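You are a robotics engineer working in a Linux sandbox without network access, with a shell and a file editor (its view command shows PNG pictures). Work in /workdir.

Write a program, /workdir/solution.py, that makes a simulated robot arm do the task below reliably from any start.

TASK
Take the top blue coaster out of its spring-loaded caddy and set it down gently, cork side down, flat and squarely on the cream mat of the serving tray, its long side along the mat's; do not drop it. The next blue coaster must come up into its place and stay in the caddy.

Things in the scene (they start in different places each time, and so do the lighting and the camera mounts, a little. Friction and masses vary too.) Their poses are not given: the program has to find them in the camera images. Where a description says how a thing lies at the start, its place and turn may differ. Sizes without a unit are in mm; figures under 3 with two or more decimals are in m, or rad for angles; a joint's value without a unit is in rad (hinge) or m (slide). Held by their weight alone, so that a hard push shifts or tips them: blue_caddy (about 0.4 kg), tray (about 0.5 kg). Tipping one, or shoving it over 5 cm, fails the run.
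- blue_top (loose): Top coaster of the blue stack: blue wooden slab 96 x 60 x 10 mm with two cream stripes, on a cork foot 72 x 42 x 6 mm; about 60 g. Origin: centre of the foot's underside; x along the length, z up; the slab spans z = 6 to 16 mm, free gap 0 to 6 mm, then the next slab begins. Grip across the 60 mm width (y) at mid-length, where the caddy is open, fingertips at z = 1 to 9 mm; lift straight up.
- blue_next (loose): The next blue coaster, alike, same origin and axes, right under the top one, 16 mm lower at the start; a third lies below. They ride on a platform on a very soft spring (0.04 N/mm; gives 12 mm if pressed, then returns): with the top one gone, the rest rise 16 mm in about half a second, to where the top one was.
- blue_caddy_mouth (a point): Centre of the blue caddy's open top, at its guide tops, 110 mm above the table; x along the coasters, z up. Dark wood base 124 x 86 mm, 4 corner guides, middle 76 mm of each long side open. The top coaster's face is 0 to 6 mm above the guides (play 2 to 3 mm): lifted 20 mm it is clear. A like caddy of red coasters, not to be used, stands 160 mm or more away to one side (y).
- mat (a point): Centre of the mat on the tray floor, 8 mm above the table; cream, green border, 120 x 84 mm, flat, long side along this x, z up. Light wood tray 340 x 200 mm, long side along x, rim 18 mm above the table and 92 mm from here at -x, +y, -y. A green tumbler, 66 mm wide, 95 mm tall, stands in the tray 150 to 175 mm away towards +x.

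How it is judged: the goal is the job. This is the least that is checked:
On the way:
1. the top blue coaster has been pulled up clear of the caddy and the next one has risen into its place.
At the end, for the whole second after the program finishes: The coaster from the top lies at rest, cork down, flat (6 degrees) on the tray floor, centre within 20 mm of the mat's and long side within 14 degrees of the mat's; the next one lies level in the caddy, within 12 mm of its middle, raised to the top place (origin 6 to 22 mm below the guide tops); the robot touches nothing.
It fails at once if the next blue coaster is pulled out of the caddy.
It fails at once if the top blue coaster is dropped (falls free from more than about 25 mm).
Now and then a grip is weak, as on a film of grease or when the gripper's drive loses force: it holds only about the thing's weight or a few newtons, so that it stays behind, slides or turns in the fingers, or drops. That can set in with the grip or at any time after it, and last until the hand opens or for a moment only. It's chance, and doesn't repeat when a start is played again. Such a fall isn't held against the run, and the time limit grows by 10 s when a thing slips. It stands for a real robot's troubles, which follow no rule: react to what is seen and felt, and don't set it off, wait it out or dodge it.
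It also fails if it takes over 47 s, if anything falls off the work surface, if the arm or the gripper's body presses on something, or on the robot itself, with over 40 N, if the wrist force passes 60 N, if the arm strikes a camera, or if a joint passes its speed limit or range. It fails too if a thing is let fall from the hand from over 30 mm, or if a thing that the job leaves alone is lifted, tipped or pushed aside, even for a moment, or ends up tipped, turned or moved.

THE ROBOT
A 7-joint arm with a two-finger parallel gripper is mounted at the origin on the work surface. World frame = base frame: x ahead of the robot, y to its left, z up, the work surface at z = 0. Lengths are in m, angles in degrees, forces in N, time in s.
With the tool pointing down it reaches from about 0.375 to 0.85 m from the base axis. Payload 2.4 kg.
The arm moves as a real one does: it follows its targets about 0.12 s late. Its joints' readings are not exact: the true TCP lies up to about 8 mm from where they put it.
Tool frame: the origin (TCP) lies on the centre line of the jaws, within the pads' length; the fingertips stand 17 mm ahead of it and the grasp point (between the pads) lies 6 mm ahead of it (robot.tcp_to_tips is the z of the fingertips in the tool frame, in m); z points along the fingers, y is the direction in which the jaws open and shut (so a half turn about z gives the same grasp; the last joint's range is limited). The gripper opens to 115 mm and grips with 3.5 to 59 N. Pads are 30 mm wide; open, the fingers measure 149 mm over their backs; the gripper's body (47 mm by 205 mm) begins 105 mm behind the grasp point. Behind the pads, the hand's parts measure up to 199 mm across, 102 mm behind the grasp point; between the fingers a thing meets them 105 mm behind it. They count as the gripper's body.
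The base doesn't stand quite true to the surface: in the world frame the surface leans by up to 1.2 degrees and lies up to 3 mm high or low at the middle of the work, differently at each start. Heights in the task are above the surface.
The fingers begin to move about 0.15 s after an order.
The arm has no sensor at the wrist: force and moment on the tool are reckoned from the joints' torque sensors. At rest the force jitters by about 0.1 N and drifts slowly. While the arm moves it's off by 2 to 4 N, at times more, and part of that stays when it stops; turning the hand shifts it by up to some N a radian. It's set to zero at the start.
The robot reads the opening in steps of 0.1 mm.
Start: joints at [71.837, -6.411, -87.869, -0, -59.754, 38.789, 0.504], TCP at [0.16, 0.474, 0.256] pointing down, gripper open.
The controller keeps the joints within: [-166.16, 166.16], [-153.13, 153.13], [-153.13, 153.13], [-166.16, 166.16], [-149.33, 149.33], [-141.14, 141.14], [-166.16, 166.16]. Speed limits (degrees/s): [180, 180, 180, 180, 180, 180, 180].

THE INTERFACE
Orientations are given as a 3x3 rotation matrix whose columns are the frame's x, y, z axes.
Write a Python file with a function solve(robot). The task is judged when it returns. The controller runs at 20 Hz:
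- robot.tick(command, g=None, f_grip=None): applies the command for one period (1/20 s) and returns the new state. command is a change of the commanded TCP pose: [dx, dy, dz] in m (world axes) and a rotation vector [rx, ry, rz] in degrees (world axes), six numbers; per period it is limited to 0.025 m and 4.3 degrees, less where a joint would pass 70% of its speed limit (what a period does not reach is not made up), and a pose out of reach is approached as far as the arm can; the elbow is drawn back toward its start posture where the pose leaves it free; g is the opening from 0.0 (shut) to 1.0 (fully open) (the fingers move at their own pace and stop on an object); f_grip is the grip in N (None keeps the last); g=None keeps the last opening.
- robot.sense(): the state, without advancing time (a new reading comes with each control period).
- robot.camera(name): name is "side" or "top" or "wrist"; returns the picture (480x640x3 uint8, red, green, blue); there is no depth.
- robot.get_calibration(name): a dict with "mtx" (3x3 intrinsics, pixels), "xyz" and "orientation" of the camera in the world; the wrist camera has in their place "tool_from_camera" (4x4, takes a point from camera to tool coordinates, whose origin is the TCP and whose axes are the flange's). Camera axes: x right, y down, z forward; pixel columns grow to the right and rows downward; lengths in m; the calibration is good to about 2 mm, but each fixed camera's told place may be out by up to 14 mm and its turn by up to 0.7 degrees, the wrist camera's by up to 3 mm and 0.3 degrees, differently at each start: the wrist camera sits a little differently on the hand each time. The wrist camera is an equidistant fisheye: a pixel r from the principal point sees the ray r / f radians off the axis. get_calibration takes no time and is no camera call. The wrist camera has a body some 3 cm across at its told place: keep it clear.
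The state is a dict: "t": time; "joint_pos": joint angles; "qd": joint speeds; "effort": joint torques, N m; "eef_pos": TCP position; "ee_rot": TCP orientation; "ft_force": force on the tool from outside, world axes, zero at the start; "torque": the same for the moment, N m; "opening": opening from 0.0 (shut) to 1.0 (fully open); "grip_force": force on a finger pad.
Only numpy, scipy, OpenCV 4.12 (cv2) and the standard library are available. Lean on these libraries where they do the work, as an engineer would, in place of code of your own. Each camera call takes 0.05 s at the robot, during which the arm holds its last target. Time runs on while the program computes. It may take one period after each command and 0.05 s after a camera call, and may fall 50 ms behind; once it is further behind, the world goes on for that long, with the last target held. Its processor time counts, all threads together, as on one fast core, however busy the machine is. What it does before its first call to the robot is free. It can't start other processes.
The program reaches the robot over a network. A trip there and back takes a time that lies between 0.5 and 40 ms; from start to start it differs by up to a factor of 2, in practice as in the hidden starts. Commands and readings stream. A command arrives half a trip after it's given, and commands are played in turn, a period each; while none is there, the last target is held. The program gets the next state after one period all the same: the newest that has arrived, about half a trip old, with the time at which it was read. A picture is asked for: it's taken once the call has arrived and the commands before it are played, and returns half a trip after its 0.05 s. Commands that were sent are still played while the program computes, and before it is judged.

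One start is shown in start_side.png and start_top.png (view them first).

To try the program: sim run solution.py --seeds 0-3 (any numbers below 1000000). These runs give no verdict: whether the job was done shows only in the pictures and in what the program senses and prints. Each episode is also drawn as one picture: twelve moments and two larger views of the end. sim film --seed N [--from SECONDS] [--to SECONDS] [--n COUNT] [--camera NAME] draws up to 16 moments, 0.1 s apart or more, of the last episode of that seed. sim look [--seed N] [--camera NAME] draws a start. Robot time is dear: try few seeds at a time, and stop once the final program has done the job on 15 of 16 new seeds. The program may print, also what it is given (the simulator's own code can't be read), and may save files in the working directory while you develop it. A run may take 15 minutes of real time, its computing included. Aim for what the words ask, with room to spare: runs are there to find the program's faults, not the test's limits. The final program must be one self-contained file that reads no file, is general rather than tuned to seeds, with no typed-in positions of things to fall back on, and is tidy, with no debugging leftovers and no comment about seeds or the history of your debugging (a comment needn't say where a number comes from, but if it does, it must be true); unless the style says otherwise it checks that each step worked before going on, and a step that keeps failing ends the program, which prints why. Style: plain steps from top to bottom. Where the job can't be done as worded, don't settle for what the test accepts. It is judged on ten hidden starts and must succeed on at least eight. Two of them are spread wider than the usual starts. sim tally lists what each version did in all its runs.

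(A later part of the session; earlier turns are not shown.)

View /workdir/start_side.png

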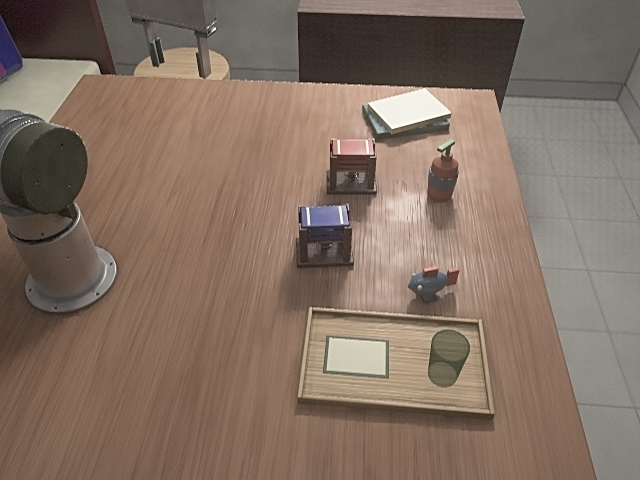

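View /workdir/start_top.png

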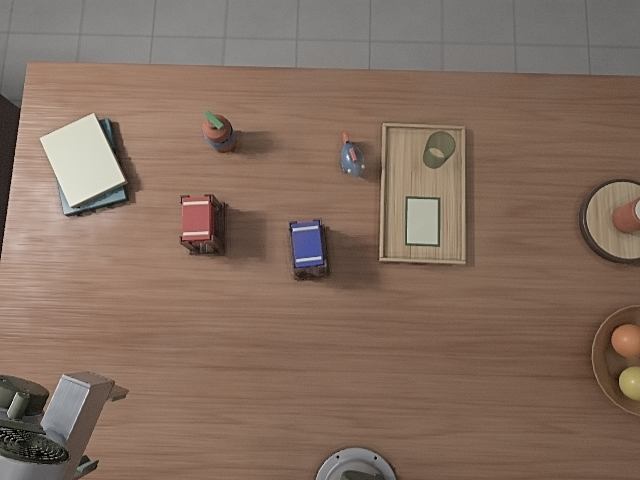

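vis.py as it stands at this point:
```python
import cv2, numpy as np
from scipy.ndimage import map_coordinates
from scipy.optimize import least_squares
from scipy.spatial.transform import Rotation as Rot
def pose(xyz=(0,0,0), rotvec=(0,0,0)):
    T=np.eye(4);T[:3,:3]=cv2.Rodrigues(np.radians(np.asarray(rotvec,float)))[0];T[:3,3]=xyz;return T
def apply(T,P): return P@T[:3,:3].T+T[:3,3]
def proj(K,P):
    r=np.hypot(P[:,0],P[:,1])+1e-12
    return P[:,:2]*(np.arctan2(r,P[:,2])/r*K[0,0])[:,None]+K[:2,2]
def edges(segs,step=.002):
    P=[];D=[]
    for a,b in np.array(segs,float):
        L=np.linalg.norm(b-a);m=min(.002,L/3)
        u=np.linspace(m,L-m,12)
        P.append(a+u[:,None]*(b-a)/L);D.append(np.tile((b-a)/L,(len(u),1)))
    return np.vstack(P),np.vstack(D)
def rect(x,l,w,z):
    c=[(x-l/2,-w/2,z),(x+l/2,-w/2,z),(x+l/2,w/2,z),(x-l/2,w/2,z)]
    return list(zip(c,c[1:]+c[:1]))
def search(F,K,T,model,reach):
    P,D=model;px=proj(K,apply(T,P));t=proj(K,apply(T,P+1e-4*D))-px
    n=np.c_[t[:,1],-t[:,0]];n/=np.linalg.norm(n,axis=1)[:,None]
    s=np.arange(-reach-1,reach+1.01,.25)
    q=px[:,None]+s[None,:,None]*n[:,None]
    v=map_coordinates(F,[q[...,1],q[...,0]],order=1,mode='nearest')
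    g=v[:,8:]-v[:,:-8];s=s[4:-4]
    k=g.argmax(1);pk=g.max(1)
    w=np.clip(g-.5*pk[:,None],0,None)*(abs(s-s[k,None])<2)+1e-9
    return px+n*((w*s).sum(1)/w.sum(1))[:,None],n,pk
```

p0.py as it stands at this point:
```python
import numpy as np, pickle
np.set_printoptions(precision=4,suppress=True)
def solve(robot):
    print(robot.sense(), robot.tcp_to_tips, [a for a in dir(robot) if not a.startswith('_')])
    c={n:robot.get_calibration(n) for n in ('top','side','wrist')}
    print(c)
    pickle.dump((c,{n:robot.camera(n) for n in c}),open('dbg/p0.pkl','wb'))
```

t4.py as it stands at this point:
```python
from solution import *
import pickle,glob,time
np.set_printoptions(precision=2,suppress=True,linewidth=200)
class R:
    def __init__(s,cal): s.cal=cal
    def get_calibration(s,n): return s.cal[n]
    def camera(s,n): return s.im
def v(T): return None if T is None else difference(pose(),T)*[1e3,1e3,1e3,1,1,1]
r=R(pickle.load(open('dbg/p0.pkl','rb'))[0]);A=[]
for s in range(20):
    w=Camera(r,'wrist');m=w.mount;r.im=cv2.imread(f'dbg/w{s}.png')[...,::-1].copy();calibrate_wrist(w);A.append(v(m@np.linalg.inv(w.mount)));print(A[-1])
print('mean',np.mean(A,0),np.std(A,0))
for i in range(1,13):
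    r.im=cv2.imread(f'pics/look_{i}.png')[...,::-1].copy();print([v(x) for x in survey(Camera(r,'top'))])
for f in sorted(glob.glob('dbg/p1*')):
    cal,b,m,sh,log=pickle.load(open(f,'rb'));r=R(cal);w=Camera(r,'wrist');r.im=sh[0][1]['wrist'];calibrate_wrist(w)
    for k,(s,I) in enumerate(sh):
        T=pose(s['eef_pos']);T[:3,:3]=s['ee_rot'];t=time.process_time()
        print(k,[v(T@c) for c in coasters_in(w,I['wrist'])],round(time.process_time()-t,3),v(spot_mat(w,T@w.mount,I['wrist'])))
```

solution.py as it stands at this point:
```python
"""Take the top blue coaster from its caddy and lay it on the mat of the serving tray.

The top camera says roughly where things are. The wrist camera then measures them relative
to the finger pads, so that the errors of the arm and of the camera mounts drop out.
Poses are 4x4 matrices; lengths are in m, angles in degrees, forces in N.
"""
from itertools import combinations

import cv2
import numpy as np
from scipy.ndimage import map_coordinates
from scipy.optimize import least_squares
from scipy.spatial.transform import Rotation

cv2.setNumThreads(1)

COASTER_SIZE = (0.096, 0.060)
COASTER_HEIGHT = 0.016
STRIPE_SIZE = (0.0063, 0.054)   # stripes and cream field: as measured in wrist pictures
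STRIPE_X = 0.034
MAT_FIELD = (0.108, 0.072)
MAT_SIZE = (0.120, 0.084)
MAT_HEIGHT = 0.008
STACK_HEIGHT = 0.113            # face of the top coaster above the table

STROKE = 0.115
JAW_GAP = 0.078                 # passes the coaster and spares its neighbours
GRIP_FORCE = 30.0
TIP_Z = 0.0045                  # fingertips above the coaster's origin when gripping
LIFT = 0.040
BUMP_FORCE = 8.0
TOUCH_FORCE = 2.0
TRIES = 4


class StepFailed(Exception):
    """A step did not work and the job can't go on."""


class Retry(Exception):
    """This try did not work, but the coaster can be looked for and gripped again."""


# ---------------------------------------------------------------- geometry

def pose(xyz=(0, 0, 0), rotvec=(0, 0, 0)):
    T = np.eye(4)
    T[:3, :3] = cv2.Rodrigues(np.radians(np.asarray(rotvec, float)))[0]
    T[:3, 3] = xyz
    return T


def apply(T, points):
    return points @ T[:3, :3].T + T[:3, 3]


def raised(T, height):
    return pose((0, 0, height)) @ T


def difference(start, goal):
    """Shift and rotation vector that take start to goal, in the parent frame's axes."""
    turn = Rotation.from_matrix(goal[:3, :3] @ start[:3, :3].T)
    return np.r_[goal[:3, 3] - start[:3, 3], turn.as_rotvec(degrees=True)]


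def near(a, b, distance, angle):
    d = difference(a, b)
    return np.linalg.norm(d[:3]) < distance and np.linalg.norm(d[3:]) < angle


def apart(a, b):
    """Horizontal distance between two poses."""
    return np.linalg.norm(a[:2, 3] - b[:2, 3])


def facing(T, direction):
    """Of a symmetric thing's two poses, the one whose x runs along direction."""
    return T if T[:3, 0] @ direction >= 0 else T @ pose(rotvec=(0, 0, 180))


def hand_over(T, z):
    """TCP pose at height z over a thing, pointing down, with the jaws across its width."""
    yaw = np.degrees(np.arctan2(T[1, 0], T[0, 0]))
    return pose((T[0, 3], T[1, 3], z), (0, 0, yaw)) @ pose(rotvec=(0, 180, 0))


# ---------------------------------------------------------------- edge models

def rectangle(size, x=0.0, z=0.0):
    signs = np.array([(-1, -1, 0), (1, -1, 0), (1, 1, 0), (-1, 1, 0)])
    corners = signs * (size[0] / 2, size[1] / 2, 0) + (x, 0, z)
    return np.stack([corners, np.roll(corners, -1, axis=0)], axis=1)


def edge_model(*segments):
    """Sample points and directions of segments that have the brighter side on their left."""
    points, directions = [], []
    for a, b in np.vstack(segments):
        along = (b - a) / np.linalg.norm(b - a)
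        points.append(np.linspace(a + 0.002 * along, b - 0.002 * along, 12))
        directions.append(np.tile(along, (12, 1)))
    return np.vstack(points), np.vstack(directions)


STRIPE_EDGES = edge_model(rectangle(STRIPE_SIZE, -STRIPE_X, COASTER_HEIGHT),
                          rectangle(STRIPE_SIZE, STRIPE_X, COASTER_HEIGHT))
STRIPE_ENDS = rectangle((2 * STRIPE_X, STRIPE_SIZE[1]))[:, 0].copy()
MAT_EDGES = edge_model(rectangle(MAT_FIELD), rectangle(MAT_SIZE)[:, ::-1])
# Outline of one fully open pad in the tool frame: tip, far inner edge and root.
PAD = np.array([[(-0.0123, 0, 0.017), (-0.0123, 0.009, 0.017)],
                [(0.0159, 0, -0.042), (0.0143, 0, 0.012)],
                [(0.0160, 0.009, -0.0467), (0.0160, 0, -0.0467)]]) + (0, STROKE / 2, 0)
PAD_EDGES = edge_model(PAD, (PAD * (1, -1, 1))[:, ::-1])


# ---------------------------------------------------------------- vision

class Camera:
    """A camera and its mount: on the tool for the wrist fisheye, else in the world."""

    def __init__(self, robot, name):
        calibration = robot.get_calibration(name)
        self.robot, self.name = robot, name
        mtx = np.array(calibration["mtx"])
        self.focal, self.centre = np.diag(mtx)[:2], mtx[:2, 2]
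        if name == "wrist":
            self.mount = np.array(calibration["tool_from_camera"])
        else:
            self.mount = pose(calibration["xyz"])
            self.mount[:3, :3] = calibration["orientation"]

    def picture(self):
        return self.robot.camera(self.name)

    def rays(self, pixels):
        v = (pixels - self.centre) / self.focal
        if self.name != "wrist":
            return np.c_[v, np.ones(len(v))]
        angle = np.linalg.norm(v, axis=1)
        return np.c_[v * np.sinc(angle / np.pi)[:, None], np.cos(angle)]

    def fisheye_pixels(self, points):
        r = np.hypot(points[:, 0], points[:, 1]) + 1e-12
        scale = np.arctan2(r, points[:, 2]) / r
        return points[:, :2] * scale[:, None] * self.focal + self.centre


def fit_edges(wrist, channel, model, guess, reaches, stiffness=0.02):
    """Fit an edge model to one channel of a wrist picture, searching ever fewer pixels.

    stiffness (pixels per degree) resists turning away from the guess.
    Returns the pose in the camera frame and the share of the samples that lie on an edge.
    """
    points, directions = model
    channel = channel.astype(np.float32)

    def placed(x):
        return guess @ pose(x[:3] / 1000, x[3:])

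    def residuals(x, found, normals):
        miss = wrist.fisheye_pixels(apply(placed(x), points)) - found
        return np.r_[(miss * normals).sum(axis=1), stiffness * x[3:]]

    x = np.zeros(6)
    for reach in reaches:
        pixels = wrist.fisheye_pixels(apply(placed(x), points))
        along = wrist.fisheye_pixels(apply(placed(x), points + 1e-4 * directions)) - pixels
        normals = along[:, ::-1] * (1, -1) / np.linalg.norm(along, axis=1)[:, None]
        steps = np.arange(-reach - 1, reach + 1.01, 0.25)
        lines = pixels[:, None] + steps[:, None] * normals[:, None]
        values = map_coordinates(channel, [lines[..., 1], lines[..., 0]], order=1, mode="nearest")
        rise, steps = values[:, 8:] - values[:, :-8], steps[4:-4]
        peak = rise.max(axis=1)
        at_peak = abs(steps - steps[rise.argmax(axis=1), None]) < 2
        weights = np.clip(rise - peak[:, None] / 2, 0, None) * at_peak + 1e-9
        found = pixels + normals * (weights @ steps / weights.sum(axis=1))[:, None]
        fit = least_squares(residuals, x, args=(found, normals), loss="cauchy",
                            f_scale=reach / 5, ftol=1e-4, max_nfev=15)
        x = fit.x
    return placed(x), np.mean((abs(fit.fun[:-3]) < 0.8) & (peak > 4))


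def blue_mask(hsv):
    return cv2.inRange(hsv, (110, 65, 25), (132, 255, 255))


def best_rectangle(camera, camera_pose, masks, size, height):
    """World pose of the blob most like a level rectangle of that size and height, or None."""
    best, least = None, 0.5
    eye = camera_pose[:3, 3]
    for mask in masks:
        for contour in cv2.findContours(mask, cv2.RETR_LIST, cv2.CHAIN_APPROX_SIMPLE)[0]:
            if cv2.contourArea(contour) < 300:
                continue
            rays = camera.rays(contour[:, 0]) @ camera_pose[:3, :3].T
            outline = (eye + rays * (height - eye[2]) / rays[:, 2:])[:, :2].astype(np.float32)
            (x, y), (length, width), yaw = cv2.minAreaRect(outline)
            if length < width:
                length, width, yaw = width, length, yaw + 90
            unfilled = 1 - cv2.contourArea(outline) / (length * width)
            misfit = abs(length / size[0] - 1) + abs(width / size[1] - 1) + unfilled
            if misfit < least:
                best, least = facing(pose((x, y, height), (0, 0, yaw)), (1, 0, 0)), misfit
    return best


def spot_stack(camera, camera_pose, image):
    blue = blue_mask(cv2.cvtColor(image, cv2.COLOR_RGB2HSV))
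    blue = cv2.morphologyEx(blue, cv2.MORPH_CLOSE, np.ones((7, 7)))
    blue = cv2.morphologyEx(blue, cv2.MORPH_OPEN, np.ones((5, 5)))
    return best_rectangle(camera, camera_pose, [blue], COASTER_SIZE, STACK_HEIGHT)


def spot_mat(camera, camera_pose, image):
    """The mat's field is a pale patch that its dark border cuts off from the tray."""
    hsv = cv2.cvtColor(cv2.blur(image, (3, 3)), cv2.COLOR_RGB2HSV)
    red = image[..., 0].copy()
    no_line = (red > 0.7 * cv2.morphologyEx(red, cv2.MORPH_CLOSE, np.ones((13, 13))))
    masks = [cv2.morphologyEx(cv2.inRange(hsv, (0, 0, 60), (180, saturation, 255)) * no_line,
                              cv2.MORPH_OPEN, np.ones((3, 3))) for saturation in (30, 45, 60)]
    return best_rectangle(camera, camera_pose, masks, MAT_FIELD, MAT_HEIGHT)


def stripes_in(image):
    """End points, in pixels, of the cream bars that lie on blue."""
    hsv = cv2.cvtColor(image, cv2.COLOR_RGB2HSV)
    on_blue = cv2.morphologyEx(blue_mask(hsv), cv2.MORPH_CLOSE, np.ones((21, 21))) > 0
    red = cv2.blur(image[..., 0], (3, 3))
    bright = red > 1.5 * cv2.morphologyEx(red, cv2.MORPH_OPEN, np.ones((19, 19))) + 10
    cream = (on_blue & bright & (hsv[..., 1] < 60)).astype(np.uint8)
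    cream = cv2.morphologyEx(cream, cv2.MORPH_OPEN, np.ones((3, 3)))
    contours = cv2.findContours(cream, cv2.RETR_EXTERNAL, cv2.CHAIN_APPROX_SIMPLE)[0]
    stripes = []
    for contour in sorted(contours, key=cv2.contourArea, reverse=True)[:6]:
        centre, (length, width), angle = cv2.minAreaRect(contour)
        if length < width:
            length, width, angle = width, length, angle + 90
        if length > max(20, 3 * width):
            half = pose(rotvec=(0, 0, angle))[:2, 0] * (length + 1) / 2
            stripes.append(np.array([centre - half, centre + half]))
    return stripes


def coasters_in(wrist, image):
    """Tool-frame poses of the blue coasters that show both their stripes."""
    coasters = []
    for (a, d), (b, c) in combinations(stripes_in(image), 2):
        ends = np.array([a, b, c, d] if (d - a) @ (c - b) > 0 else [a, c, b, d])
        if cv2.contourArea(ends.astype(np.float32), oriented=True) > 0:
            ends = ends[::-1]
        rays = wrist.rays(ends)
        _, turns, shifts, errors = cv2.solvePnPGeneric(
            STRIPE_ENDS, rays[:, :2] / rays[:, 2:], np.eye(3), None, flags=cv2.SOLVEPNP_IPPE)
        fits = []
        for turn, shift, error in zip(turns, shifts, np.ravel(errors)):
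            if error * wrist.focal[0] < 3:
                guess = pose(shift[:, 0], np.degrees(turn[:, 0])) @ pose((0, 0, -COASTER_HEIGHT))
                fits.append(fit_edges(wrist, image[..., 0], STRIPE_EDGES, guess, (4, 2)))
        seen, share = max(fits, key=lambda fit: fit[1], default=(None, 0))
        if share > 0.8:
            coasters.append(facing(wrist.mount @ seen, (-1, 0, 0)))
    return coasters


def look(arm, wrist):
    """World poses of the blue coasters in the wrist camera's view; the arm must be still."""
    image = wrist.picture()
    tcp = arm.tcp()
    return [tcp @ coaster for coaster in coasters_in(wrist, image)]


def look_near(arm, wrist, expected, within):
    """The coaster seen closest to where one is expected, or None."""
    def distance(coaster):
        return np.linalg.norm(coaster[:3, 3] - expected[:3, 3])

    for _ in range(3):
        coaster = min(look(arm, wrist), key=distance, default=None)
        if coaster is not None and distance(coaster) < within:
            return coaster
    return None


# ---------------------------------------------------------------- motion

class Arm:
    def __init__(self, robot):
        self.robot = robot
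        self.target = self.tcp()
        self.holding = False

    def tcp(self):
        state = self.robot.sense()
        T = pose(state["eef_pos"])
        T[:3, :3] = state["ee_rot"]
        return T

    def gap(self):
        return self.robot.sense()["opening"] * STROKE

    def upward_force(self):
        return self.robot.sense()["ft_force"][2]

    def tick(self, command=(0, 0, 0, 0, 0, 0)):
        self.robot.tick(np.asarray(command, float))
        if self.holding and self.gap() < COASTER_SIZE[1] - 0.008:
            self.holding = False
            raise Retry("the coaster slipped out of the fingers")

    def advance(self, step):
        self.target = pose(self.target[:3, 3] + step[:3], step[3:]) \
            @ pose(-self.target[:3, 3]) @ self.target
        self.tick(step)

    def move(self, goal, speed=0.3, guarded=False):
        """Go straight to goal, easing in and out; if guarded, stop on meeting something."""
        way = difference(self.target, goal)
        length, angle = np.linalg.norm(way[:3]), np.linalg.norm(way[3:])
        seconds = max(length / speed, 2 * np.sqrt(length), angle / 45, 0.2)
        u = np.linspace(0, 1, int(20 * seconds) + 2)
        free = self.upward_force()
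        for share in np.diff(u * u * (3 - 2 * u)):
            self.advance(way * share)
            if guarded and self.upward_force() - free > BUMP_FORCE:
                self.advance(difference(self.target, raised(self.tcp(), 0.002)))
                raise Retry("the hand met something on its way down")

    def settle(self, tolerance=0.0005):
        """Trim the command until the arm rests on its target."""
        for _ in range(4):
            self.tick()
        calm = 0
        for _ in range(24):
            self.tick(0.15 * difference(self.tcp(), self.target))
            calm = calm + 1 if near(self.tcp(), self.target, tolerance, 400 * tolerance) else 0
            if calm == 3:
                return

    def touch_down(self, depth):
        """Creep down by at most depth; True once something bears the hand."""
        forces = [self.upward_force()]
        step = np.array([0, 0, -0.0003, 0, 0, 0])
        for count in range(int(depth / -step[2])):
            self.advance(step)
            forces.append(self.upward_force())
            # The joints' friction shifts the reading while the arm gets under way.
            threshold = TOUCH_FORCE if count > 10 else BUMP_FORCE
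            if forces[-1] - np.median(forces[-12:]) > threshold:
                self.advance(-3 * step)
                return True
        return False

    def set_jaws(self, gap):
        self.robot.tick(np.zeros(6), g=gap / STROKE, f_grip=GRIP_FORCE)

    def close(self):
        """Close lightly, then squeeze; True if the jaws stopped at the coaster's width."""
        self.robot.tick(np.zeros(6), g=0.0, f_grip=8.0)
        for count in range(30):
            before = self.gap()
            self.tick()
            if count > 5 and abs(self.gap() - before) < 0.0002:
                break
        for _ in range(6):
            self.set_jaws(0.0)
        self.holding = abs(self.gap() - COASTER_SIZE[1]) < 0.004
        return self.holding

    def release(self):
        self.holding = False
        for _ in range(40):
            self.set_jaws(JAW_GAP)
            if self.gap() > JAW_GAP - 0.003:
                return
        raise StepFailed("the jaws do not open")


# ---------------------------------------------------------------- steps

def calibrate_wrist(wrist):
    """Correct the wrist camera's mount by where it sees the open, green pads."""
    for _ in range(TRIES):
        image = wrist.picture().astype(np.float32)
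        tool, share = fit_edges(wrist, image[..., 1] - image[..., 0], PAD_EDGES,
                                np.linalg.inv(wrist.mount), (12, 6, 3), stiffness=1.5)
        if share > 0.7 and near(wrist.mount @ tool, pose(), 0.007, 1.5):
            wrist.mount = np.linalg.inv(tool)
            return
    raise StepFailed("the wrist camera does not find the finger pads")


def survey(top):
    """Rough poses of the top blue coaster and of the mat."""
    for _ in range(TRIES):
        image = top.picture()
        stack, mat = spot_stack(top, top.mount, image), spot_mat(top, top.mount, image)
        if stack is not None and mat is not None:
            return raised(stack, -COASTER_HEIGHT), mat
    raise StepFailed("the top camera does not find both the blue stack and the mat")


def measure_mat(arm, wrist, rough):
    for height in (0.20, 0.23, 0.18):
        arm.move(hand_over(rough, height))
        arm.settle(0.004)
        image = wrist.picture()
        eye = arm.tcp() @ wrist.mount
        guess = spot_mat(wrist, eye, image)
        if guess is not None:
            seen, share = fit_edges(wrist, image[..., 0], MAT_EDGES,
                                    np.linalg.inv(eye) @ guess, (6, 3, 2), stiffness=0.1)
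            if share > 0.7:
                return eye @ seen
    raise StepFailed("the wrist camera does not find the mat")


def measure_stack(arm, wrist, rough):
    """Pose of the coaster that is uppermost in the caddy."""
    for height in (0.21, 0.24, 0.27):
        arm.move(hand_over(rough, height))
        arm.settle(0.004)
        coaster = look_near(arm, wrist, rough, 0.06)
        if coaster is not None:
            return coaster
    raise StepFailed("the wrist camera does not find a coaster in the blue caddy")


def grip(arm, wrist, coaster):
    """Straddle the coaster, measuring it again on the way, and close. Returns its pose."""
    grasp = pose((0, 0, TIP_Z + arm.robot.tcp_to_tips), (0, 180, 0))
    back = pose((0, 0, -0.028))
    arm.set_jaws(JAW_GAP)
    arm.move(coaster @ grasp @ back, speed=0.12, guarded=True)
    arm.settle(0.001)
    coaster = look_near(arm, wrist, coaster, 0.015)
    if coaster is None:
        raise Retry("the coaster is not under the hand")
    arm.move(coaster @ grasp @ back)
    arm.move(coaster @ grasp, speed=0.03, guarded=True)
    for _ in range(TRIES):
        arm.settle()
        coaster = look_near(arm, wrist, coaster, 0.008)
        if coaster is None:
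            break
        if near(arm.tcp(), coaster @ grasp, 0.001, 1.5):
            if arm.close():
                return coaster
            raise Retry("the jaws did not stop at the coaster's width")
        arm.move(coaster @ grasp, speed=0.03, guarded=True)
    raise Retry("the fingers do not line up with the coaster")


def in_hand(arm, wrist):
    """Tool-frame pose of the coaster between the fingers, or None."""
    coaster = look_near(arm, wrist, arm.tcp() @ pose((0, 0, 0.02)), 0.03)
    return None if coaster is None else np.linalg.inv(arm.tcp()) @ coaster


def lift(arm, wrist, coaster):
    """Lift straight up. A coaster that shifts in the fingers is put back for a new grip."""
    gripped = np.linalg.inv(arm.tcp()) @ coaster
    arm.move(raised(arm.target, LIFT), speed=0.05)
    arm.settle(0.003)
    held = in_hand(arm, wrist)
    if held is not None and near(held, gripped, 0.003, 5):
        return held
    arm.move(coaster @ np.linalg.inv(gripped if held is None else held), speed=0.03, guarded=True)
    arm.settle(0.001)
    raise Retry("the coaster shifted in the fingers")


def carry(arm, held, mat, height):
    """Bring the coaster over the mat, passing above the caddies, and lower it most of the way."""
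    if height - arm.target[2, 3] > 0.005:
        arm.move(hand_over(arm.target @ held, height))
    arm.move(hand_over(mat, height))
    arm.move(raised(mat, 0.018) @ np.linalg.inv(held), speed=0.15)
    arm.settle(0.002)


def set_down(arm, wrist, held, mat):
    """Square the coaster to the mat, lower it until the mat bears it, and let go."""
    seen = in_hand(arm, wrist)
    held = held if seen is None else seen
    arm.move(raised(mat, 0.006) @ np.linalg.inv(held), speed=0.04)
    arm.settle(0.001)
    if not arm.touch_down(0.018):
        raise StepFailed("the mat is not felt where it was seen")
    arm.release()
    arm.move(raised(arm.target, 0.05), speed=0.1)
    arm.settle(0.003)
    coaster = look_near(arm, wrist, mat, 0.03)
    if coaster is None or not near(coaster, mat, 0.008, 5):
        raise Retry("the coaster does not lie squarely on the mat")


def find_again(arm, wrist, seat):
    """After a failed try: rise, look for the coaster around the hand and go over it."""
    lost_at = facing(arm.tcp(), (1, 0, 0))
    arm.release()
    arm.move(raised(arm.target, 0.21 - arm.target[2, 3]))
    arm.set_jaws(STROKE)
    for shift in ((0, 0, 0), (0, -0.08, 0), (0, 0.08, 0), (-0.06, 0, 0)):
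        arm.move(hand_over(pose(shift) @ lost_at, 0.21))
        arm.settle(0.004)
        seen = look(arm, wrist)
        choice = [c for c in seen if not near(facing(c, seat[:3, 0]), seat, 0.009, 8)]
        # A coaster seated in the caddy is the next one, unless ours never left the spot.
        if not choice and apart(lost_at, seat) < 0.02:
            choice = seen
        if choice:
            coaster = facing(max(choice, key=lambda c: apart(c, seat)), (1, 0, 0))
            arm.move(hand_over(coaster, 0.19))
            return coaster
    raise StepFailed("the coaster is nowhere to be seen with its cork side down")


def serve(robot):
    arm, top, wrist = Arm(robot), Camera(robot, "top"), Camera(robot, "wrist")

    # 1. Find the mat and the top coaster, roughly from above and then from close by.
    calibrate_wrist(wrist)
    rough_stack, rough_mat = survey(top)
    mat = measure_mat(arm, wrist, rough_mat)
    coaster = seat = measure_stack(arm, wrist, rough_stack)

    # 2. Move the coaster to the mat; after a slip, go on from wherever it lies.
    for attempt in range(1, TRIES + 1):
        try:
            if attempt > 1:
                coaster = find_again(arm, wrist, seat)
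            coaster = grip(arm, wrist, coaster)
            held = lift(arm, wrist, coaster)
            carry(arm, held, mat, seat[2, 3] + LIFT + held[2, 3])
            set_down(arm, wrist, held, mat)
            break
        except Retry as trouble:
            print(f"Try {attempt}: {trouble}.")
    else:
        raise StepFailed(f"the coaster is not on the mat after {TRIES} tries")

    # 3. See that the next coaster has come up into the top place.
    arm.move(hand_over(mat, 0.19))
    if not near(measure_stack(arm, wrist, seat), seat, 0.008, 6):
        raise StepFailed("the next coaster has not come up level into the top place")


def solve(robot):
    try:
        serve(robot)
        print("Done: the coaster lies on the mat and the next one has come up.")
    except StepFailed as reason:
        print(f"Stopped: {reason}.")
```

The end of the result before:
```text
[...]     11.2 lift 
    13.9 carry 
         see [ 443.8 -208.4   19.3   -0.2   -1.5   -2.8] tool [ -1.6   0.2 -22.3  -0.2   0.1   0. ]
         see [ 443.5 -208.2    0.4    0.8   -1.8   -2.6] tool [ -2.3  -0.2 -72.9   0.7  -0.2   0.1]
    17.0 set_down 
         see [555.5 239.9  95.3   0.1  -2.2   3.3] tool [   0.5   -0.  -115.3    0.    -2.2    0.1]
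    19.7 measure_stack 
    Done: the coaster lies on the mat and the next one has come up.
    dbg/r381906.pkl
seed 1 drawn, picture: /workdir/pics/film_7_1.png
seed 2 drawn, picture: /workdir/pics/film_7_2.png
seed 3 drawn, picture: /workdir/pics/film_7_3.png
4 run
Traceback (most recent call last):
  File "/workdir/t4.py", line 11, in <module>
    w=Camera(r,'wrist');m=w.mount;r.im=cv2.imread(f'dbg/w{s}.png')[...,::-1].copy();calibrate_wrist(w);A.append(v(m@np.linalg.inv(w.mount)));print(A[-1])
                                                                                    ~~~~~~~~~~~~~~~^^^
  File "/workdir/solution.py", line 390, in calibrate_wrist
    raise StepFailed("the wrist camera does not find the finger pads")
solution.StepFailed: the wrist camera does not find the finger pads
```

```bash
cd /workdir; cat > t5.py <<'E'
from vis import *
import pickle
np.set_printoptions(precision=2,suppress=True,linewidth=200)
cal=pickle.load(open('dbg/p0.pkl','rb'))[0];K=cal['wrist']['mtx'];C=np.linalg.inv(cal['wrist']['tool_from_camera'])
def pm(p):
    a,b,c,d=np.array(p)/1e3;h=.0575
    s=np.array([[(a,h,.017),(a,h+.009,.017)],[(b,h,-.042),(c,h,.012)],[(b,h+.009,d),(b,h,d)]])
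    return edges(np.vstack([s,(s*[1,-1,1])[:,::-1]]))
F=[cv2.imread(f'dbg/w{s}.png').astype(np.float32) for s in range(20)];F=[f[...,1]-f[...,2] for f in F]
z=np.r_[-12.2,15.9,14.3,-45.5,np.zeros(120)]
T=lambda x:C@pose(x[:3]/1e3,x[3:])
for reach in (12,5,3):
    S=[search(f,K,T(x),pm(z[:4]),reach) for f,x in zip(F,z[4:].reshape(-1,6))]
    def res(z):
        P=pm(z[:4])[0];X=z[4:].reshape(-1,6)
        return np.r_[np.concatenate([((proj(K,apply(T(x),P))-q)*n).sum(1) for x,(q,n,_) in zip(X,S)]),X[:,3:].ravel()*3,X.mean(0)*100]
    r=least_squares(res,z,loss='soft_l1',max_nfev=20);z=r.x;print(z[:4],r.fun[:1440].std(),z[4:].reshape(-1,6).std(0))
print(r.fun[:1440].reshape(20,6,12).mean(0))
import glob
for f in ('741358','627841','381906'):
    log,p=pickle.load(open(f'dbg/r{f}.pkl','rb'))
    for ph in ('grip','set_down'):
        L=[l for l in log if l[0]==ph]
        print(ph,' '.join('%.1f/%.1f/%.0f'%(l[2]['eef_pos'][2]*1e3,l[2]['ft_force'][2],l[2]['grip_force']) for l in L))
E
python3 t5.py
```

View /workdir/pics/film_7_2.png

```text
[-12.17  14.66  14.68 -46.88] 0.3278423003014942 [1.24 1.14 1.14 0.12 0.15 0.1 ]
[-12.17  14.67  14.69 -46.88] 0.19035951127424763 [1.21 1.15 1.21 0.12 0.12 0.1 ]
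[-12.17  14.67  14.69 -46.87] 0.18908453796460867 [1.21 1.15 1.2  0.13 0.12 0.1 ]
[[-0.03  0.03  0.01  0.01  0.01 -0.04 -0.07  0.01  0.05  0.03  0.01  0.01]
 [-0.06 -0.08 -0.06 -0.08 -0.13 -0.04 -0.   -0.1  -0.05 -0.04 -0.03 -0.07]
 [-0.03 -0.03 -0.07 -0.   -0.04 -0.03 -0.02  0.01 -0.02  0.03  0.03 -0.04]
 [ 0.04  0.02 -0.01 -0.04 -0.07 -0.01  0.04 -0.02  0.01  0.02  0.   -0.03]
 [ 0.05  0.1   0.01  0.01  0.08  0.07  0.07  0.05  0.06  0.03  0.11  0.09]
 [ 0.01  0.02 -0.02  0.08  0.02  0.02  0.02  0.06  0.01  0.04 -0.03 -0.02]]
grip 211.3/-0.9/0 210.9/-0.9/0 210.7/-1.2/0 210.4/-0.4/0 208.3/2.0/0 203.2/1.6/0 195.8/0.3/0 187.6/1.7/0 179.0/1.6/0 170.6/1.6/0 162.8/1.0/0 155.8/-0.1/0 150.3/0.1/0 146.5/0.4/0 144.8/0.9/0 144.7/1.5/0 145.2/1.9/0 145.1/1.7/0 144.8/1.2/0 144.9/1.4/0 145.1/1.8/0 145.0/1.6/0 144.8/1.5/0 144.8/1.7/0 144.7/1.7/0 144.5/1.6/0 144.5/1.6/0 144.5/1.7/0 144.2/1.9/0 143.4/1.7/0 142.5/1.4/0 142.0/1.4/0 141.8/1.6/0 141.6/1.6/0 141.3/1.4/0 140.9/1.7/0 140.5/1.6/0 139.6/1.8/0 137.9/1.6/0 135.4/1.8/0 132.6/1.2/0 129.9/1.2/0 127.5/0.9/0 125.3/0.9/0 123.2/1.4/0 121.3/1.6/0 119.6/1.5/0 118.2/1.5/0 117.1/1.2/0 116.4/1.1/0 116.1/1.3/0 116.1/1.4/0 116.2/1.2/0 116.2/1.3/0 116.1/0.9/0 116.1/1.2/0 116.2/1.4/0 116.1/1.3/0 116.2/1.3/0 116.2/1.3/0 116.2/1.2/0 116.2/1.1/0 116.1/1.2/8 116.0/1.2/8 115.9/1.1/30 116.0/1.1/30 116.0/1.2/30 115.9/1.2/30 115.9/1.2/30 116.0/1.1/30
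set_down 44.8/-0.8/30 44.3/-1.5/30 44.1/-0.8/30 43.1/-0.1/30 40.5/-0.2/30 37.2/-1.3/30 34.1/-1.3/30 32.3/-1.1/30 31.8/-0.9/30 32.2/-0.5/30 32.4/-0.4/30 32.1/-0.4/30 31.9/-0.7/30 32.1/-0.9/30 32.3/-0.6/30 32.2/-0.7/30 31.9/-0.4/30 31.8/-0.4/30 31.6/-0.0/30 31.2/0.3/30 31.0/0.5/30 30.8/0.7/30 30.6/0.9/30 30.3/1.0/30 30.1/1.0/30 29.8/1.2/30 29.3/0.9/30 28.9/0.9/30 28.5/0.9/30 28.2/0.9/30 27.9/1.1/30 27.6/2.4/30 27.5/3.1/30 27.4/4.7/30 27.4/4.4/30 27.4/4.3/30 27.4/4.5/30 27.2/2.0/0 27.0/1.8/0 27.1/2.0/0 27.3/2.2/0 27.2/1.9/0 27.1/1.4/0 27.1/1.7/0 27.6/0.1/0 29.8/-2.8/0 35.1/-3.0/0 43.0/-2.6/0 51.9/-2.2/0 60.2/-0.6/0 67.1/-0.3/0 72.4/0.1/0 75.9/0.1/0 77.5/0.2/0 77.6/-0.5/0 77.1/-0.5/0 77.0/-0.5/0 77.4/-0.1/0 77.5/-0.3/0 77.2/-0.6/0 77.6/-0.7/0 78.6/-2.2/0 81.6/-2.7/0 87.9/-2.1/0 97.2/-2.5/0 108.5/-1.4/0 120.7/-2.1/0 133.2/-0.4/0 145.4/-0.3/0 157.0/-0.7/0 167.6/-0.7/0 176.7/0.8/0 183.8/0.4/0
grip 209.9/1.1/0 209.8/0.9/0 209.7/0.9/0 209.5/2.5/0 206.7/3.9/0 200.0/2.4/0 191.7/0.8/0 183.6/0.9/0 175.9/1.0/0 168.1/0.6/0 160.8/-0.4/0 154.7/-0.6/0 150.5/-0.5/0 148.5/-0.4/0 148.4/-0.2/0 149.0/-0.6/0 149.4/-1.0/0 149.5/-1.0/0 149.3/-0.9/0 149.0/-0.9/0 148.9/-1.1/0 148.9/-0.7/0 148.9/-1.0/0 149.0/-1.1/0 149.0/-0.8/0 149.0/-0.6/0 148.8/-0.9/0 148.3/-0.3/0 147.6/0.3/0 146.7/0.2/0 145.7/0.2/0 144.5/0.7/0 142.9/1.5/0 140.5/0.9/0 137.8/0.9/0 135.0/0.5/0 132.5/0.9/0 130.1/0.2/0 128.0/-0.1/0 126.1/0.6/0 124.4/0.6/0 123.0/-0.2/0 121.9/-0.6/0 121.2/-0.3/0 120.9/-0.6/0 120.9/-0.3/0 121.0/-0.5/0 121.0/-0.3/0 120.9/-0.3/0 120.9/-0.3/0 120.9/-0.3/0 120.9/-0.5/0 120.9/-0.5/0 120.9/-0.5/0 120.9/-0.5/0 120.9/-0.2/0 120.8/-0.6/8 120.7/-0.7/8 120.6/-0.6/30 120.7/-0.5/30 120.7/-0.5/30 120.6/-0.6/30 120.6/-0.6/30 120.6/-0.5/30
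set_down 40.9/-0.5/30 40.5/-0.7/30 40.0/-0.0/30 38.7/0.4/30 36.1/0.6/30 32.7/-0.4/30 29.7/-1.4/30 27.9/-0.9/30 27.5/-0.7/30 28.0/-0.6/30 28.3/-0.2/30 27.9/-0.7/30 27.6/-0.8/30 27.8/-1.0/30 28.2/-0.6/30 28.0/-0.6/30 27.7/-1.0/30 27.8/-1.2/30 28.1/-1.0/30 28.1/-1.1/30 27.8/-1.5/30 27.7/-1.2/30 27.4/-1.2/30 27.1/-1.4/30 26.7/-1.4/30 26.4/-1.6/30 26.2/-1.4/30 25.9/-1.3/30 25.6/-1.2/30 25.4/-1.2/30 25.1/-1.2/30 24.9/-1.2/30 24.7/-1.0/30 24.4/-0.8/30 24.2/-1.0/30 24.0/-1.0/30 23.8/-0.9/30 23.6/-0.6/30 23.4/-0.7/30 23.2/0.1/30 23.1/0.4/30 23.0/1.8/30 23.0/3.8/30 23.0/4.1/30 23.0/4.7/30 23.0/5.3/30 22.5/-0.2/0 21.5/-1.1/0 21.3/-0.9/0 21.6/-0.5/0 21.8/-0.4/0 21.5/-0.7/0 21.4/-0.6/0 21.7/-1.0/0 23.6/-1.8/0 28.6/-2.2/0 36.5/-1.5/0 45.9/-1.6/0 54.7/-1.2/0 61.8/-0.8/0 67.2/-1.3/0 70.7/-1.8/0 72.2/-1.1/0 72.2/-1.1/0 71.6/-0.8/0 71.5/-0.3/0 72.0/0.3/0 72.1/0.4/0 71.5/-0.2/0 71.9/-0.7/0 73.0/-1.4/0 76.1/-3.3/0 82.5/-4.0/0 92.2/-2.9/0 104.2/-2.8/0 117.3/-1.0/0 130.6/-1.3/0 143.5/-1.6/0 155.7/-1.8/0 167.1/-1.9/0 177.1/-1.1/0 184.8/-0.4/0
grip 211.0/-3.4/0 210.9/-3.3/0 210.6/-3.1/0 210.5/-2.8/0 209.2/-0.1/0 204.1/0.3/0 195.3/-0.8/0 185.2/-0.7/0 175.9/-0.7/0 167.8/-0.2/0 160.5/-1.6/0 153.8/-3.0/0 148.4/-2.8/0 144.9/-2.2/0 143.6/-1.6/0 144.0/-1.6/0 144.9/-1.2/0 145.5/-1.3/0 145.5/-1.5/0 145.4/-1.3/0 145.4/-1.5/0 145.2/-1.3/0 144.9/-1.0/0 144.7/-0.7/0 144.7/-0.8/0 144.6/-0.5/0 144.4/-0.6/0 144.1/-0.5/0 143.8/-0.6/0 143.8/-0.8/0 143.9/-0.6/0 143.8/-0.5/0 143.4/-0.5/0 142.7/-0.2/0 142.0/-0.2/0 141.1/0.0/0 140.0/0.2/0 138.4/0.3/0 136.0/-0.9/0 133.1/-1.1/0 130.2/-1.0/0 127.5/-1.3/0 125.1/-1.7/0 123.0/-1.4/0 121.0/-0.9/0 119.3/-0.8/0 117.9/-0.5/0 116.9/-0.8/0 116.2/-1.1/0 115.8/-1.0/0 115.9/-1.1/0 116.0/-1.0/0 116.0/-1.0/0 115.9/-0.9/0 115.9/-0.9/0 115.9/-1.3/0 116.0/-1.4/0 115.9/-1.2/0 115.9/-1.3/0 115.9/-1.3/0 116.0/-1.3/0 115.8/-1.3/0 115.6/-1.8/0 115.5/-2.0/0 115.5/-2.1/0 115.6/-1.9/0 115.6/-1.9/0 115.5/-1.9/0 115.5/-2.1/0 115.6/-2.0/0 115.6/-2.0/0 115.5/-2.0/0 115.5/-2.1/0 115.6/-2.0/0 115.7/-2.3/0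 116.1/-2.3/0 116.7/-2.0/0 116.8/-2.3/0 116.9/-2.3/0 117.0/-2.6/0 117.0/-2.4/0 117.1/-2.4/0 117.1/-2.3/8 117.1/-2.4/8 117.1/-2.4/30 117.1/-2.3/30 117.1/-2.3/30 117.1/-2.5/30 117.2/-2.5/30 117.2/-2.2/30
set_down 41.2/-2.0/30 41.0/-2.0/30 40.6/-1.6/30 39.2/-1.2/30 36.6/-0.5/30 33.4/-2.2/30 30.5/-2.7/30 28.9/-2.8/30 28.5/-2.4/30 28.9/-2.2/30 29.0/-2.3/30 28.8/-2.8/30 28.7/-2.9/30 28.9/-2.9/30 29.0/-2.8/30 28.8/-3.2/30 28.8/-3.1/30 28.8/-2.8/30 28.6/-2.8/30 28.2/-2.8/30 27.6/-3.0/30 27.2/-2.9/30 26.8/-2.8/30 26.5/-2.6/30 26.2/-2.2/30 25.9/-2.0/30 25.6/-2.2/30 25.3/-1.8/30 24.9/-2.1/30 24.6/-2.2/30 24.3/-2.3/30 24.0/-2.2/30 23.7/-1.8/30 23.5/-0.1/30 23.5/1.0/30 23.5/0.9/30 23.5/0.9/30 23.5/0.9/30 23.3/-1.2/0 23.2/-1.0/0 23.3/-1.4/0 23.4/-1.6/0 23.3/-1.5/0 23.2/-1.6/0 23.3/-1.6/0 24.1/-2.7/0 27.0/-3.9/0 32.5/-4.3/0 40.2/-2.5/0 48.7/-2.6/0 56.6/-2.3/0 63.3/-3.3/0 68.5/-2.8/0 72.0/-2.6/0 73.7/-2.9/0 73.8/-3.2/0 73.3/-3.7/0 73.3/-3.6/0 73.6/-2.7/0 73.6/-2.7/0 73.4/-2.9/0 73.8/-2.7/0 75.0/-4.1/0 78.4/-4.0/0 85.0/-4.8/0 94.4/-3.7/0 105.9/-2.7/0 118.2/-2.6/0 130.8/-3.5/0 143.2/-4.1/0 155.2/-3.2/0 166.4/-2.0/0 176.1/-2.0/0 183.9/-1.4/0
```

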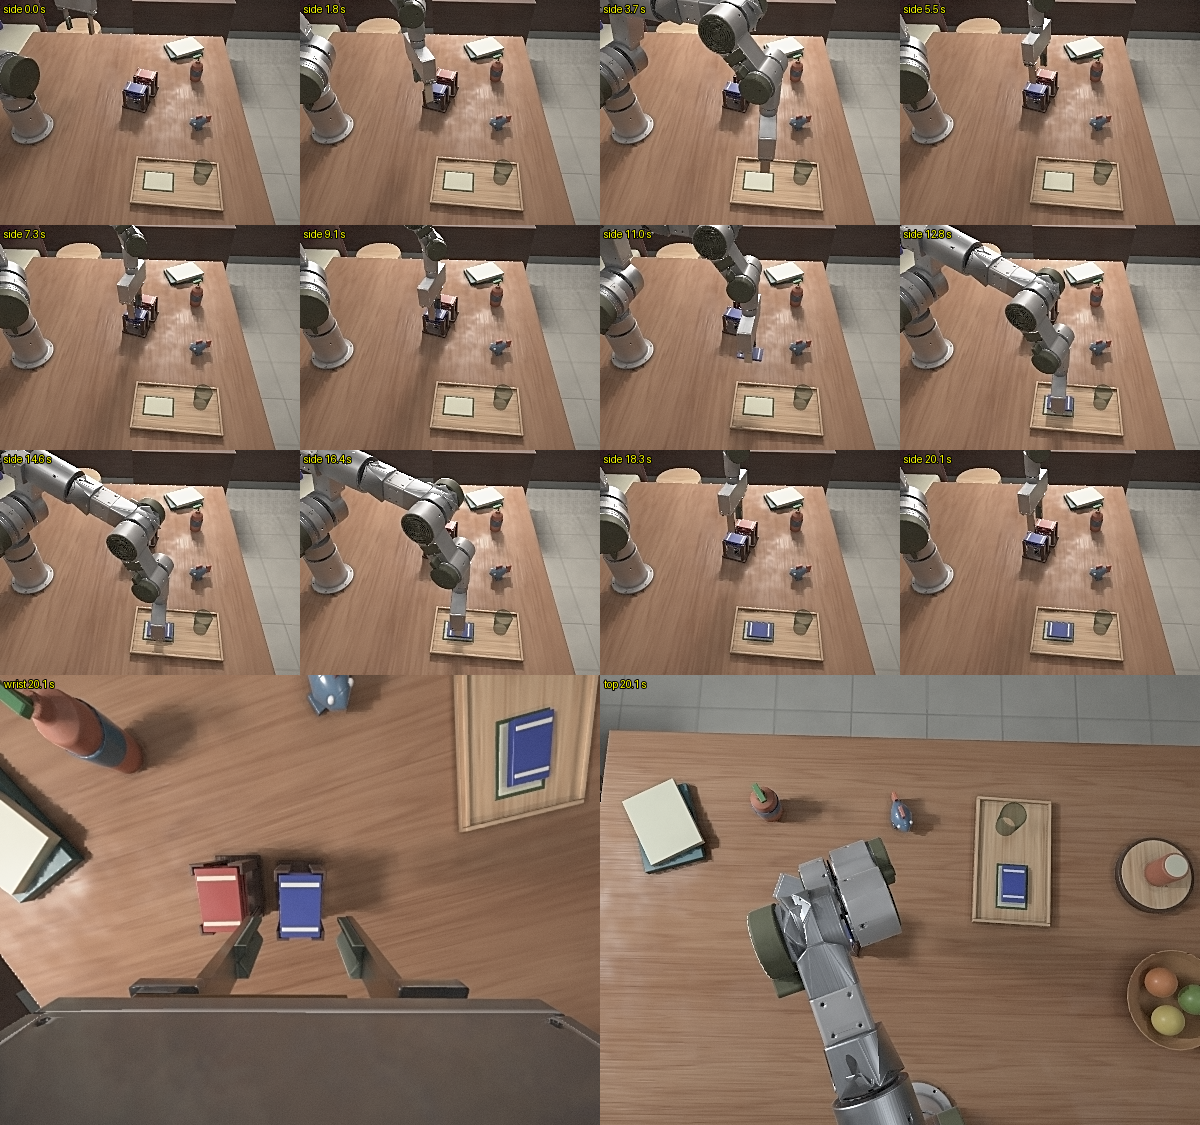

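```bash
cd /workdir; python3 - <<'E'
s=open('solution.py').read()
a=s.index("PAD = np.array");b=s.index("PAD_EDGES =")
s=s[:a]+'''PAD = np.array([[(-0.0122, 0, 0.017), (-0.0122, 0.009, 0.017)],
                [(0.0147, 0, -0.042), (0.0147, 0, 0.012)],
                [(0.0147, 0.009, -0.0469), (0.0147, 0, -0.0469)]]) + (0, STROKE / 2, 0)
'''+s[b:]
open('solution.py','w').write(s)
E
python3 t4.py | sed -n '21p'
cat > inj.py <<'E'

_mm=measure_mat
def measure_mat(arm,w,rough):
    mat=_mm(arm,w,rough)
    arm.set_jaws(.04);arm.move(mat@pose((0,0,.017+.010),(0,180,0)),speed=.12);arm.settle()
    ok=arm.touch_down(.02);print('TOUCH',ok,'tips above seen mat, mm:',round((arm.tcp()[2,3]-.017-mat[2,3])*1e3,1))
    arm.move(hand_over(mat,.2));arm.set_jaws(STROKE);return mat
_st={'at':None,'left':0,'done':False}
def _fault(r,g,f):
    if _st['at'] is None: _st['at']=5+int(r.pics[0][3].sum())%16;print('drop at',_st['at'])
    if r.phase=='carry' and r.n==_st['at'] and not _st['done']: _st.update(done=True,left=3)
    if _st['left']:
        _st['left']-=1
        return (.545 if _st['left'] else 0.),f
    return g,f
E
cat solution.py hooks.py inj.py > dev.py; sim run dev.py --seeds 4-8
```

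```text
mean [0.01 0.04 0.01 0.02 0.07 0.  ] [1.21 1.15 1.21 0.17 0.16 0.11]
seed 4: ran (38.08 s)
  peaks (forces smoothed over 0.04 s; joint_speed as a share of its limit): {'wrist_N': 23.66, 'joint_speed': 0.41}
  printed:
    drop at 9
    3.4 measure_mat [ 476.3 -230.7   10.1   -1.3    2.    -2.7]
    TOUCH True tips above seen mat, mm: -0.7
         see [645.   23.6  96.3  -0.2   1.1 -16.8] tool [   8.2    3.6 -114.7   -0.5    1.     1.4]
    10.8 measure_stack 
         see [645.4  23.   97.7  -0.7   0.7 -16.7] tool [  0.8  -1.1 -48.7  -0.4  -0.4   0.1]
         see [645.6  23.2  97.1  -0.6   0.9 -16.8] tool [ -0.8   0.  -22.9   0.    0.4  -0.1]
         see [645.6  23.2  97.1  -0.5   0.9 -16.8] tool [  1.    1.9 -20.5   0.2  -0.2   0. ]
         see [645.4  23.2  96.8  -0.4   1.1 -16.8] tool [ -1.4  -1.5 -23.5  -0.1   0.4  -0. ]
         see [645.4  23.2  97.   -0.7   1.  -16.8] tool [  0.    0.3 -21.3  -0.3  -0.2   0.1]
    20.2 grip 
         see [644.4  24.1 136.6  -0.2   1.1 -16.8] tool [  0.2   0.2 -21.4   0.2  -0.1  -0. ]
    21.5 lift 
    Try 1: the coaster slipped out of the fingers.
    25.0 find_again [544.1 -85.2   0.5   1.2   1.2  22.7]
         see [545.7 -86.5   1.7  -0.    1.   23. ] tool [  0.2  -1.7 -48.8  -1.2   0.1   0.2]
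    Try 2: the hand met something on its way down.
    29.5 find_again [544.7 -87.4   2.2  -0.1  -0.   22.9]
         see [545.3 -86.2   1.3  -0.1   1.   23.1] tool [  0.4   1.3 -50.6   0.3   1.    0.2]
    Try 3: the hand met something on its way down.
    34.1 find_again [544.2 -87.4   0.9   0.2   1.2  22.8]
         see [545.7 -86.5   1.7  -0.2   1.   23. ] tool [  1.2   0.8 -48.7  -0.4   0.    0.2]
    Try 4: the hand met something on its way down.
    Stopped: the coaster is not on the mat after 4 tries.
    dbg/r399860.pkl
seed 5: ran (42.38 s, 0.05 s of it while the program computed)
  peaks (forces smoothed over 0.04 s; joint_speed as a share of its limit): {'wrist_N': 5.45, 'joint_speed': 0.43}
  printed:
    drop at 14
    3.2 measure_mat [ 480.3 -152.4    1.5    1.4    0.6   -2.6]
    TOUCH True tips above seen mat, mm: -1.7
         see [437.8 392.8  96.8   0.3  -0.1  -8.5] tool [  -6.1    2.7 -113.3    0.3   -0.1    1. ]
    10.6 measure_stack 
         see [437.6 393.1  96.8   0.3   0.   -8.5] tool [ -0.5  -0.8 -49.4  -0.1   0.1  -0. ]
         see [437.8 393.   96.7   0.4   0.1  -8.5] tool [ -0.3   0.4 -21.6   0.1   0.2   0. ]
    14.7 grip 
         see [436.9 391.8 136.2   0.5   0.1  -8.6] tool [ -1.2   0.  -21.8   0.3   0.2   0. ]
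    15.9 lift 
    Try 1: the coaster slipped out of the fingers.
    19.4 find_again [470.  171.4   0.2   0.2  -0.6 -23.6]
         see [469.8 173.   -1.2   0.3   0.5 -23.5] tool [ -1.3   2.1 -50.4  -0.    1.1   0.1]
         see [470.1 173.3  -1.    0.4   0.7 -23.5] tool [  0.2   0.4 -21.3   0.    0.2   0. ]
    23.6 grip 
    Try 2: the coaster slipped out of the fingers.
    26.6 find_again [467.8 169.6   1.   -0.1  -0.5 -23.5]
         see [468.1 170.9  -0.6   0.2   0.1 -23.4] tool [ -0.8   0.8 -51.3   0.1   0.8   0.1]
         see [467.9 171.1  -1.    0.4   0.6 -23.5] tool [ -0.3   0.1 -21.6   0.1   0.5  -0.1]
    30.6 grip 
         see [467.3 170.9  38.7   0.3   0.6 -23.4] tool [ -0.3  -0.1 -21.6   0.    0.4  -0. ]
    31.8 lift 
    34.8 carry 
         see [ 481.  -152.6   19.6    1.3    0.8   -2.6] tool [ -0.5  -0.  -21.9  -0.1   0.6  -0. ]
         see [ 479.9 -152.3    1.4    0.7    0.4   -2.6] tool [ -0.3  -2.  -71.   -0.9   0.4  -0.1]
    38.1 set_down 
         see [437.9 392.5 100.3  -0.1   0.2  -8.5] tool [  -0.1    0.4 -110.1   -0.1    0.2    0. ]
    41.0 measure_stack 
    Done: the coaster lies on the mat and the next one has come up.
    dbg/r352617.pkl
seed 6: ran (32.33 s)
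  peaks (forces smoothed over 0.04 s; joint_speed as a share of its limit): {'wrist_N': 14.35, 'joint_speed': 0.5}
  printed:
    drop at 14
    3.4 measure_mat [ 372.1 -300.9    9.1   -0.4    1.3  -19.7]
    TOUCH True tips above seen mat, mm: -1.1
         see [437.2   7.5  99.6  -0.1   0.6  -5.1] tool [  -1.5    4.1 -110.2   -0.2    0.5    0.4]
    9.9 measure_stack 
         see [436.6   7.4  99.1   0.2   1.2  -5.1] tool [ -1.2  -0.8 -50.4   0.2   0.8  -0.1]
         see [436.5   7.7  99.1  -0.1   1.3  -5.1] tool [ -0.1  -0.1 -21.4  -0.2   0.1   0.1]
    14.4 grip 
         see [436.6   8.6 138.9   0.4   1.2  -5.2] tool [  0.3   0.1 -21.3   0.2  -0.1  -0.1]
    15.6 lift 
    Try 1: the coaster slipped out of the fingers.
    18.9 find_again [ 408.6 -256.1    9.9    0.4   -0.5  -13.8]
         see [ 408.5 -256.5    9.4   -0.     1.1  -13.6] tool [ -0.8  -0.5 -50.3  -0.5   1.6   0.2]
    Try 2: the hand met something on its way down.
    23.6 find_again [ 408.5 -256.5   10.2    0.3   -0.5  -13.7]
         see [ 408.4 -256.3    9.2    0.8    1.2  -13.7] tool [ -0.7   0.6 -50.5   0.3   1.8   0.1]
    Try 3: the hand met something on its way down.
    28.3 find_again [ 407.9 -256.3    8.9    0.2    1.3  -13.7]
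         see [ 408.3 -256.5    9.3    0.2    1.4  -13.6] tool [ -0.1   0.2 -49.1  -0.    0.2   0.1]
    Try 4: the hand met something on its way down.
    Stopped: the coaster is not on the mat after 4 tries.
    dbg/r648473.pkl
seed 7: ran (21.67 s)
  peaks (forces smoothed over 0.04 s; joint_speed as a share of its limit): {'wrist_N': 3.71, 'joint_speed': 0.38}
  printed:
    drop at 13
    2.9 measure_mat [ 466.  -121.6    3.2    0.3    0.9   -9.8]
    TOUCH True tips above seen mat, mm: -0.5
         see [447.5 234.5  96.7   0.3  -0.7 -10.9] tool [  -1.8    3.9 -113.2    0.4   -0.7   -2.1]
    9.4 measure_stack 
         see [447.4 234.7  96.7   0.3  -0.4 -10.9] tool [  0.   -0.  -48.6  -0.    0.2  -0.1]
         see [447.5 235.1  96.7   0.5  -0.3 -11. ] tool [  0.1   0.5 -21.5   0.2   0.1  -0. ]
    12.9 grip 
         see [446.9 234.8 136.    0.7  -0.1 -11. ] tool [  0.    0.2 -21.8   0.4   0.2  -0.1]
    14.1 lift 
    Try 1: the coaster slipped out of the fingers.
    Stopped: the coaster is nowhere to be seen with its cork side down.
    dbg/r943816.pkl
seed 8: ran (33.93 s, 0.06 s of it while the program computed)
  peaks (forces smoothed over 0.04 s; joint_speed as a share of its limit): {'wrist_N': 5.3, 'joint_speed': 0.4}
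  printed:
    drop at 19
    3.3 measure_mat [ 524.6 -246.6    5.1   -0.3    1.4  -12.6]
    TOUCH True tips above seen mat, mm: -0.8
         see [431.7 129.6  97.1   0.3   0.2  11.4] tool [  -5.2    7.9 -114.1    0.2    0.1    0.6]
    10.8 measure_stack 
         see [432.4 129.7  97.5   0.3   0.8  11.5] tool [  0.3  -0.4 -49.5   0.1   0.7   0.1]
         see [432.5 129.6  97.2  -0.1   0.6  11.6] tool [  0.4   0.1 -21.6  -0.5  -0.1   0.1]
    14.9 grip 
         see [432.  129.8 137.   -0.3   0.8  11.6] tool [  0.1   0.  -21.7  -0.7   0.    0.1]
    16.1 lift 
    Try 1: the coaster slipped out of the fingers.
    19.7 find_again [ 537.6 -250.2    6.4    0.2   -0.2    8.7]
         see [ 538.3 -250.9    5.9    0.2    0.9    8.8] tool [ -0.3  -0.7 -50.3   0.2   1.1  -0. ]
         see [ 538.4 -250.8    6.     0.4    0.8    8.7] tool [ -0.   -0.2 -21.2   0.1  -0.   -0.1]
    23.6 grip 
         see [ 537.7 -250.2   45.6    0.3    0.9    8.8] tool [ -0.2   0.2 -21.2   0.1  -0.    0. ]
    24.8 lift 
    27.1 carry 
         see [ 525.3 -247.    23.6   -0.2    1.3  -12.7] tool [ -0.2   0.2 -21.1   0.2  -0.1  -0. ]
         see [ 524.  -246.3    6.2    0.3    0.2  -12.6] tool [  1.1   1.  -70.9   1.   -1.3  -0. ]
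    30.2 set_down 
         see [431.2 129.3  95.6  -0.2   0.4  11.6] tool [   0.1   -0.4 -115.1   -0.3    0.4    0.2]
    32.6 measure_stack 
    Done: the coaster lies on the mat and the next one has come up.
    dbg/r927646.pkl
seed 4 drawn, picture: /workdir/pics/film_12_4.png
seed 5 drawn, picture: /workdir/pics/film_12_5.png
seed 6 drawn, picture: /workdir/pics/film_12_6.png
seed 7 drawn, picture: /workdir/pics/film_12_7.png
seed 8 drawn, picture: /workdir/pics/film_12_8.png
5 run
```

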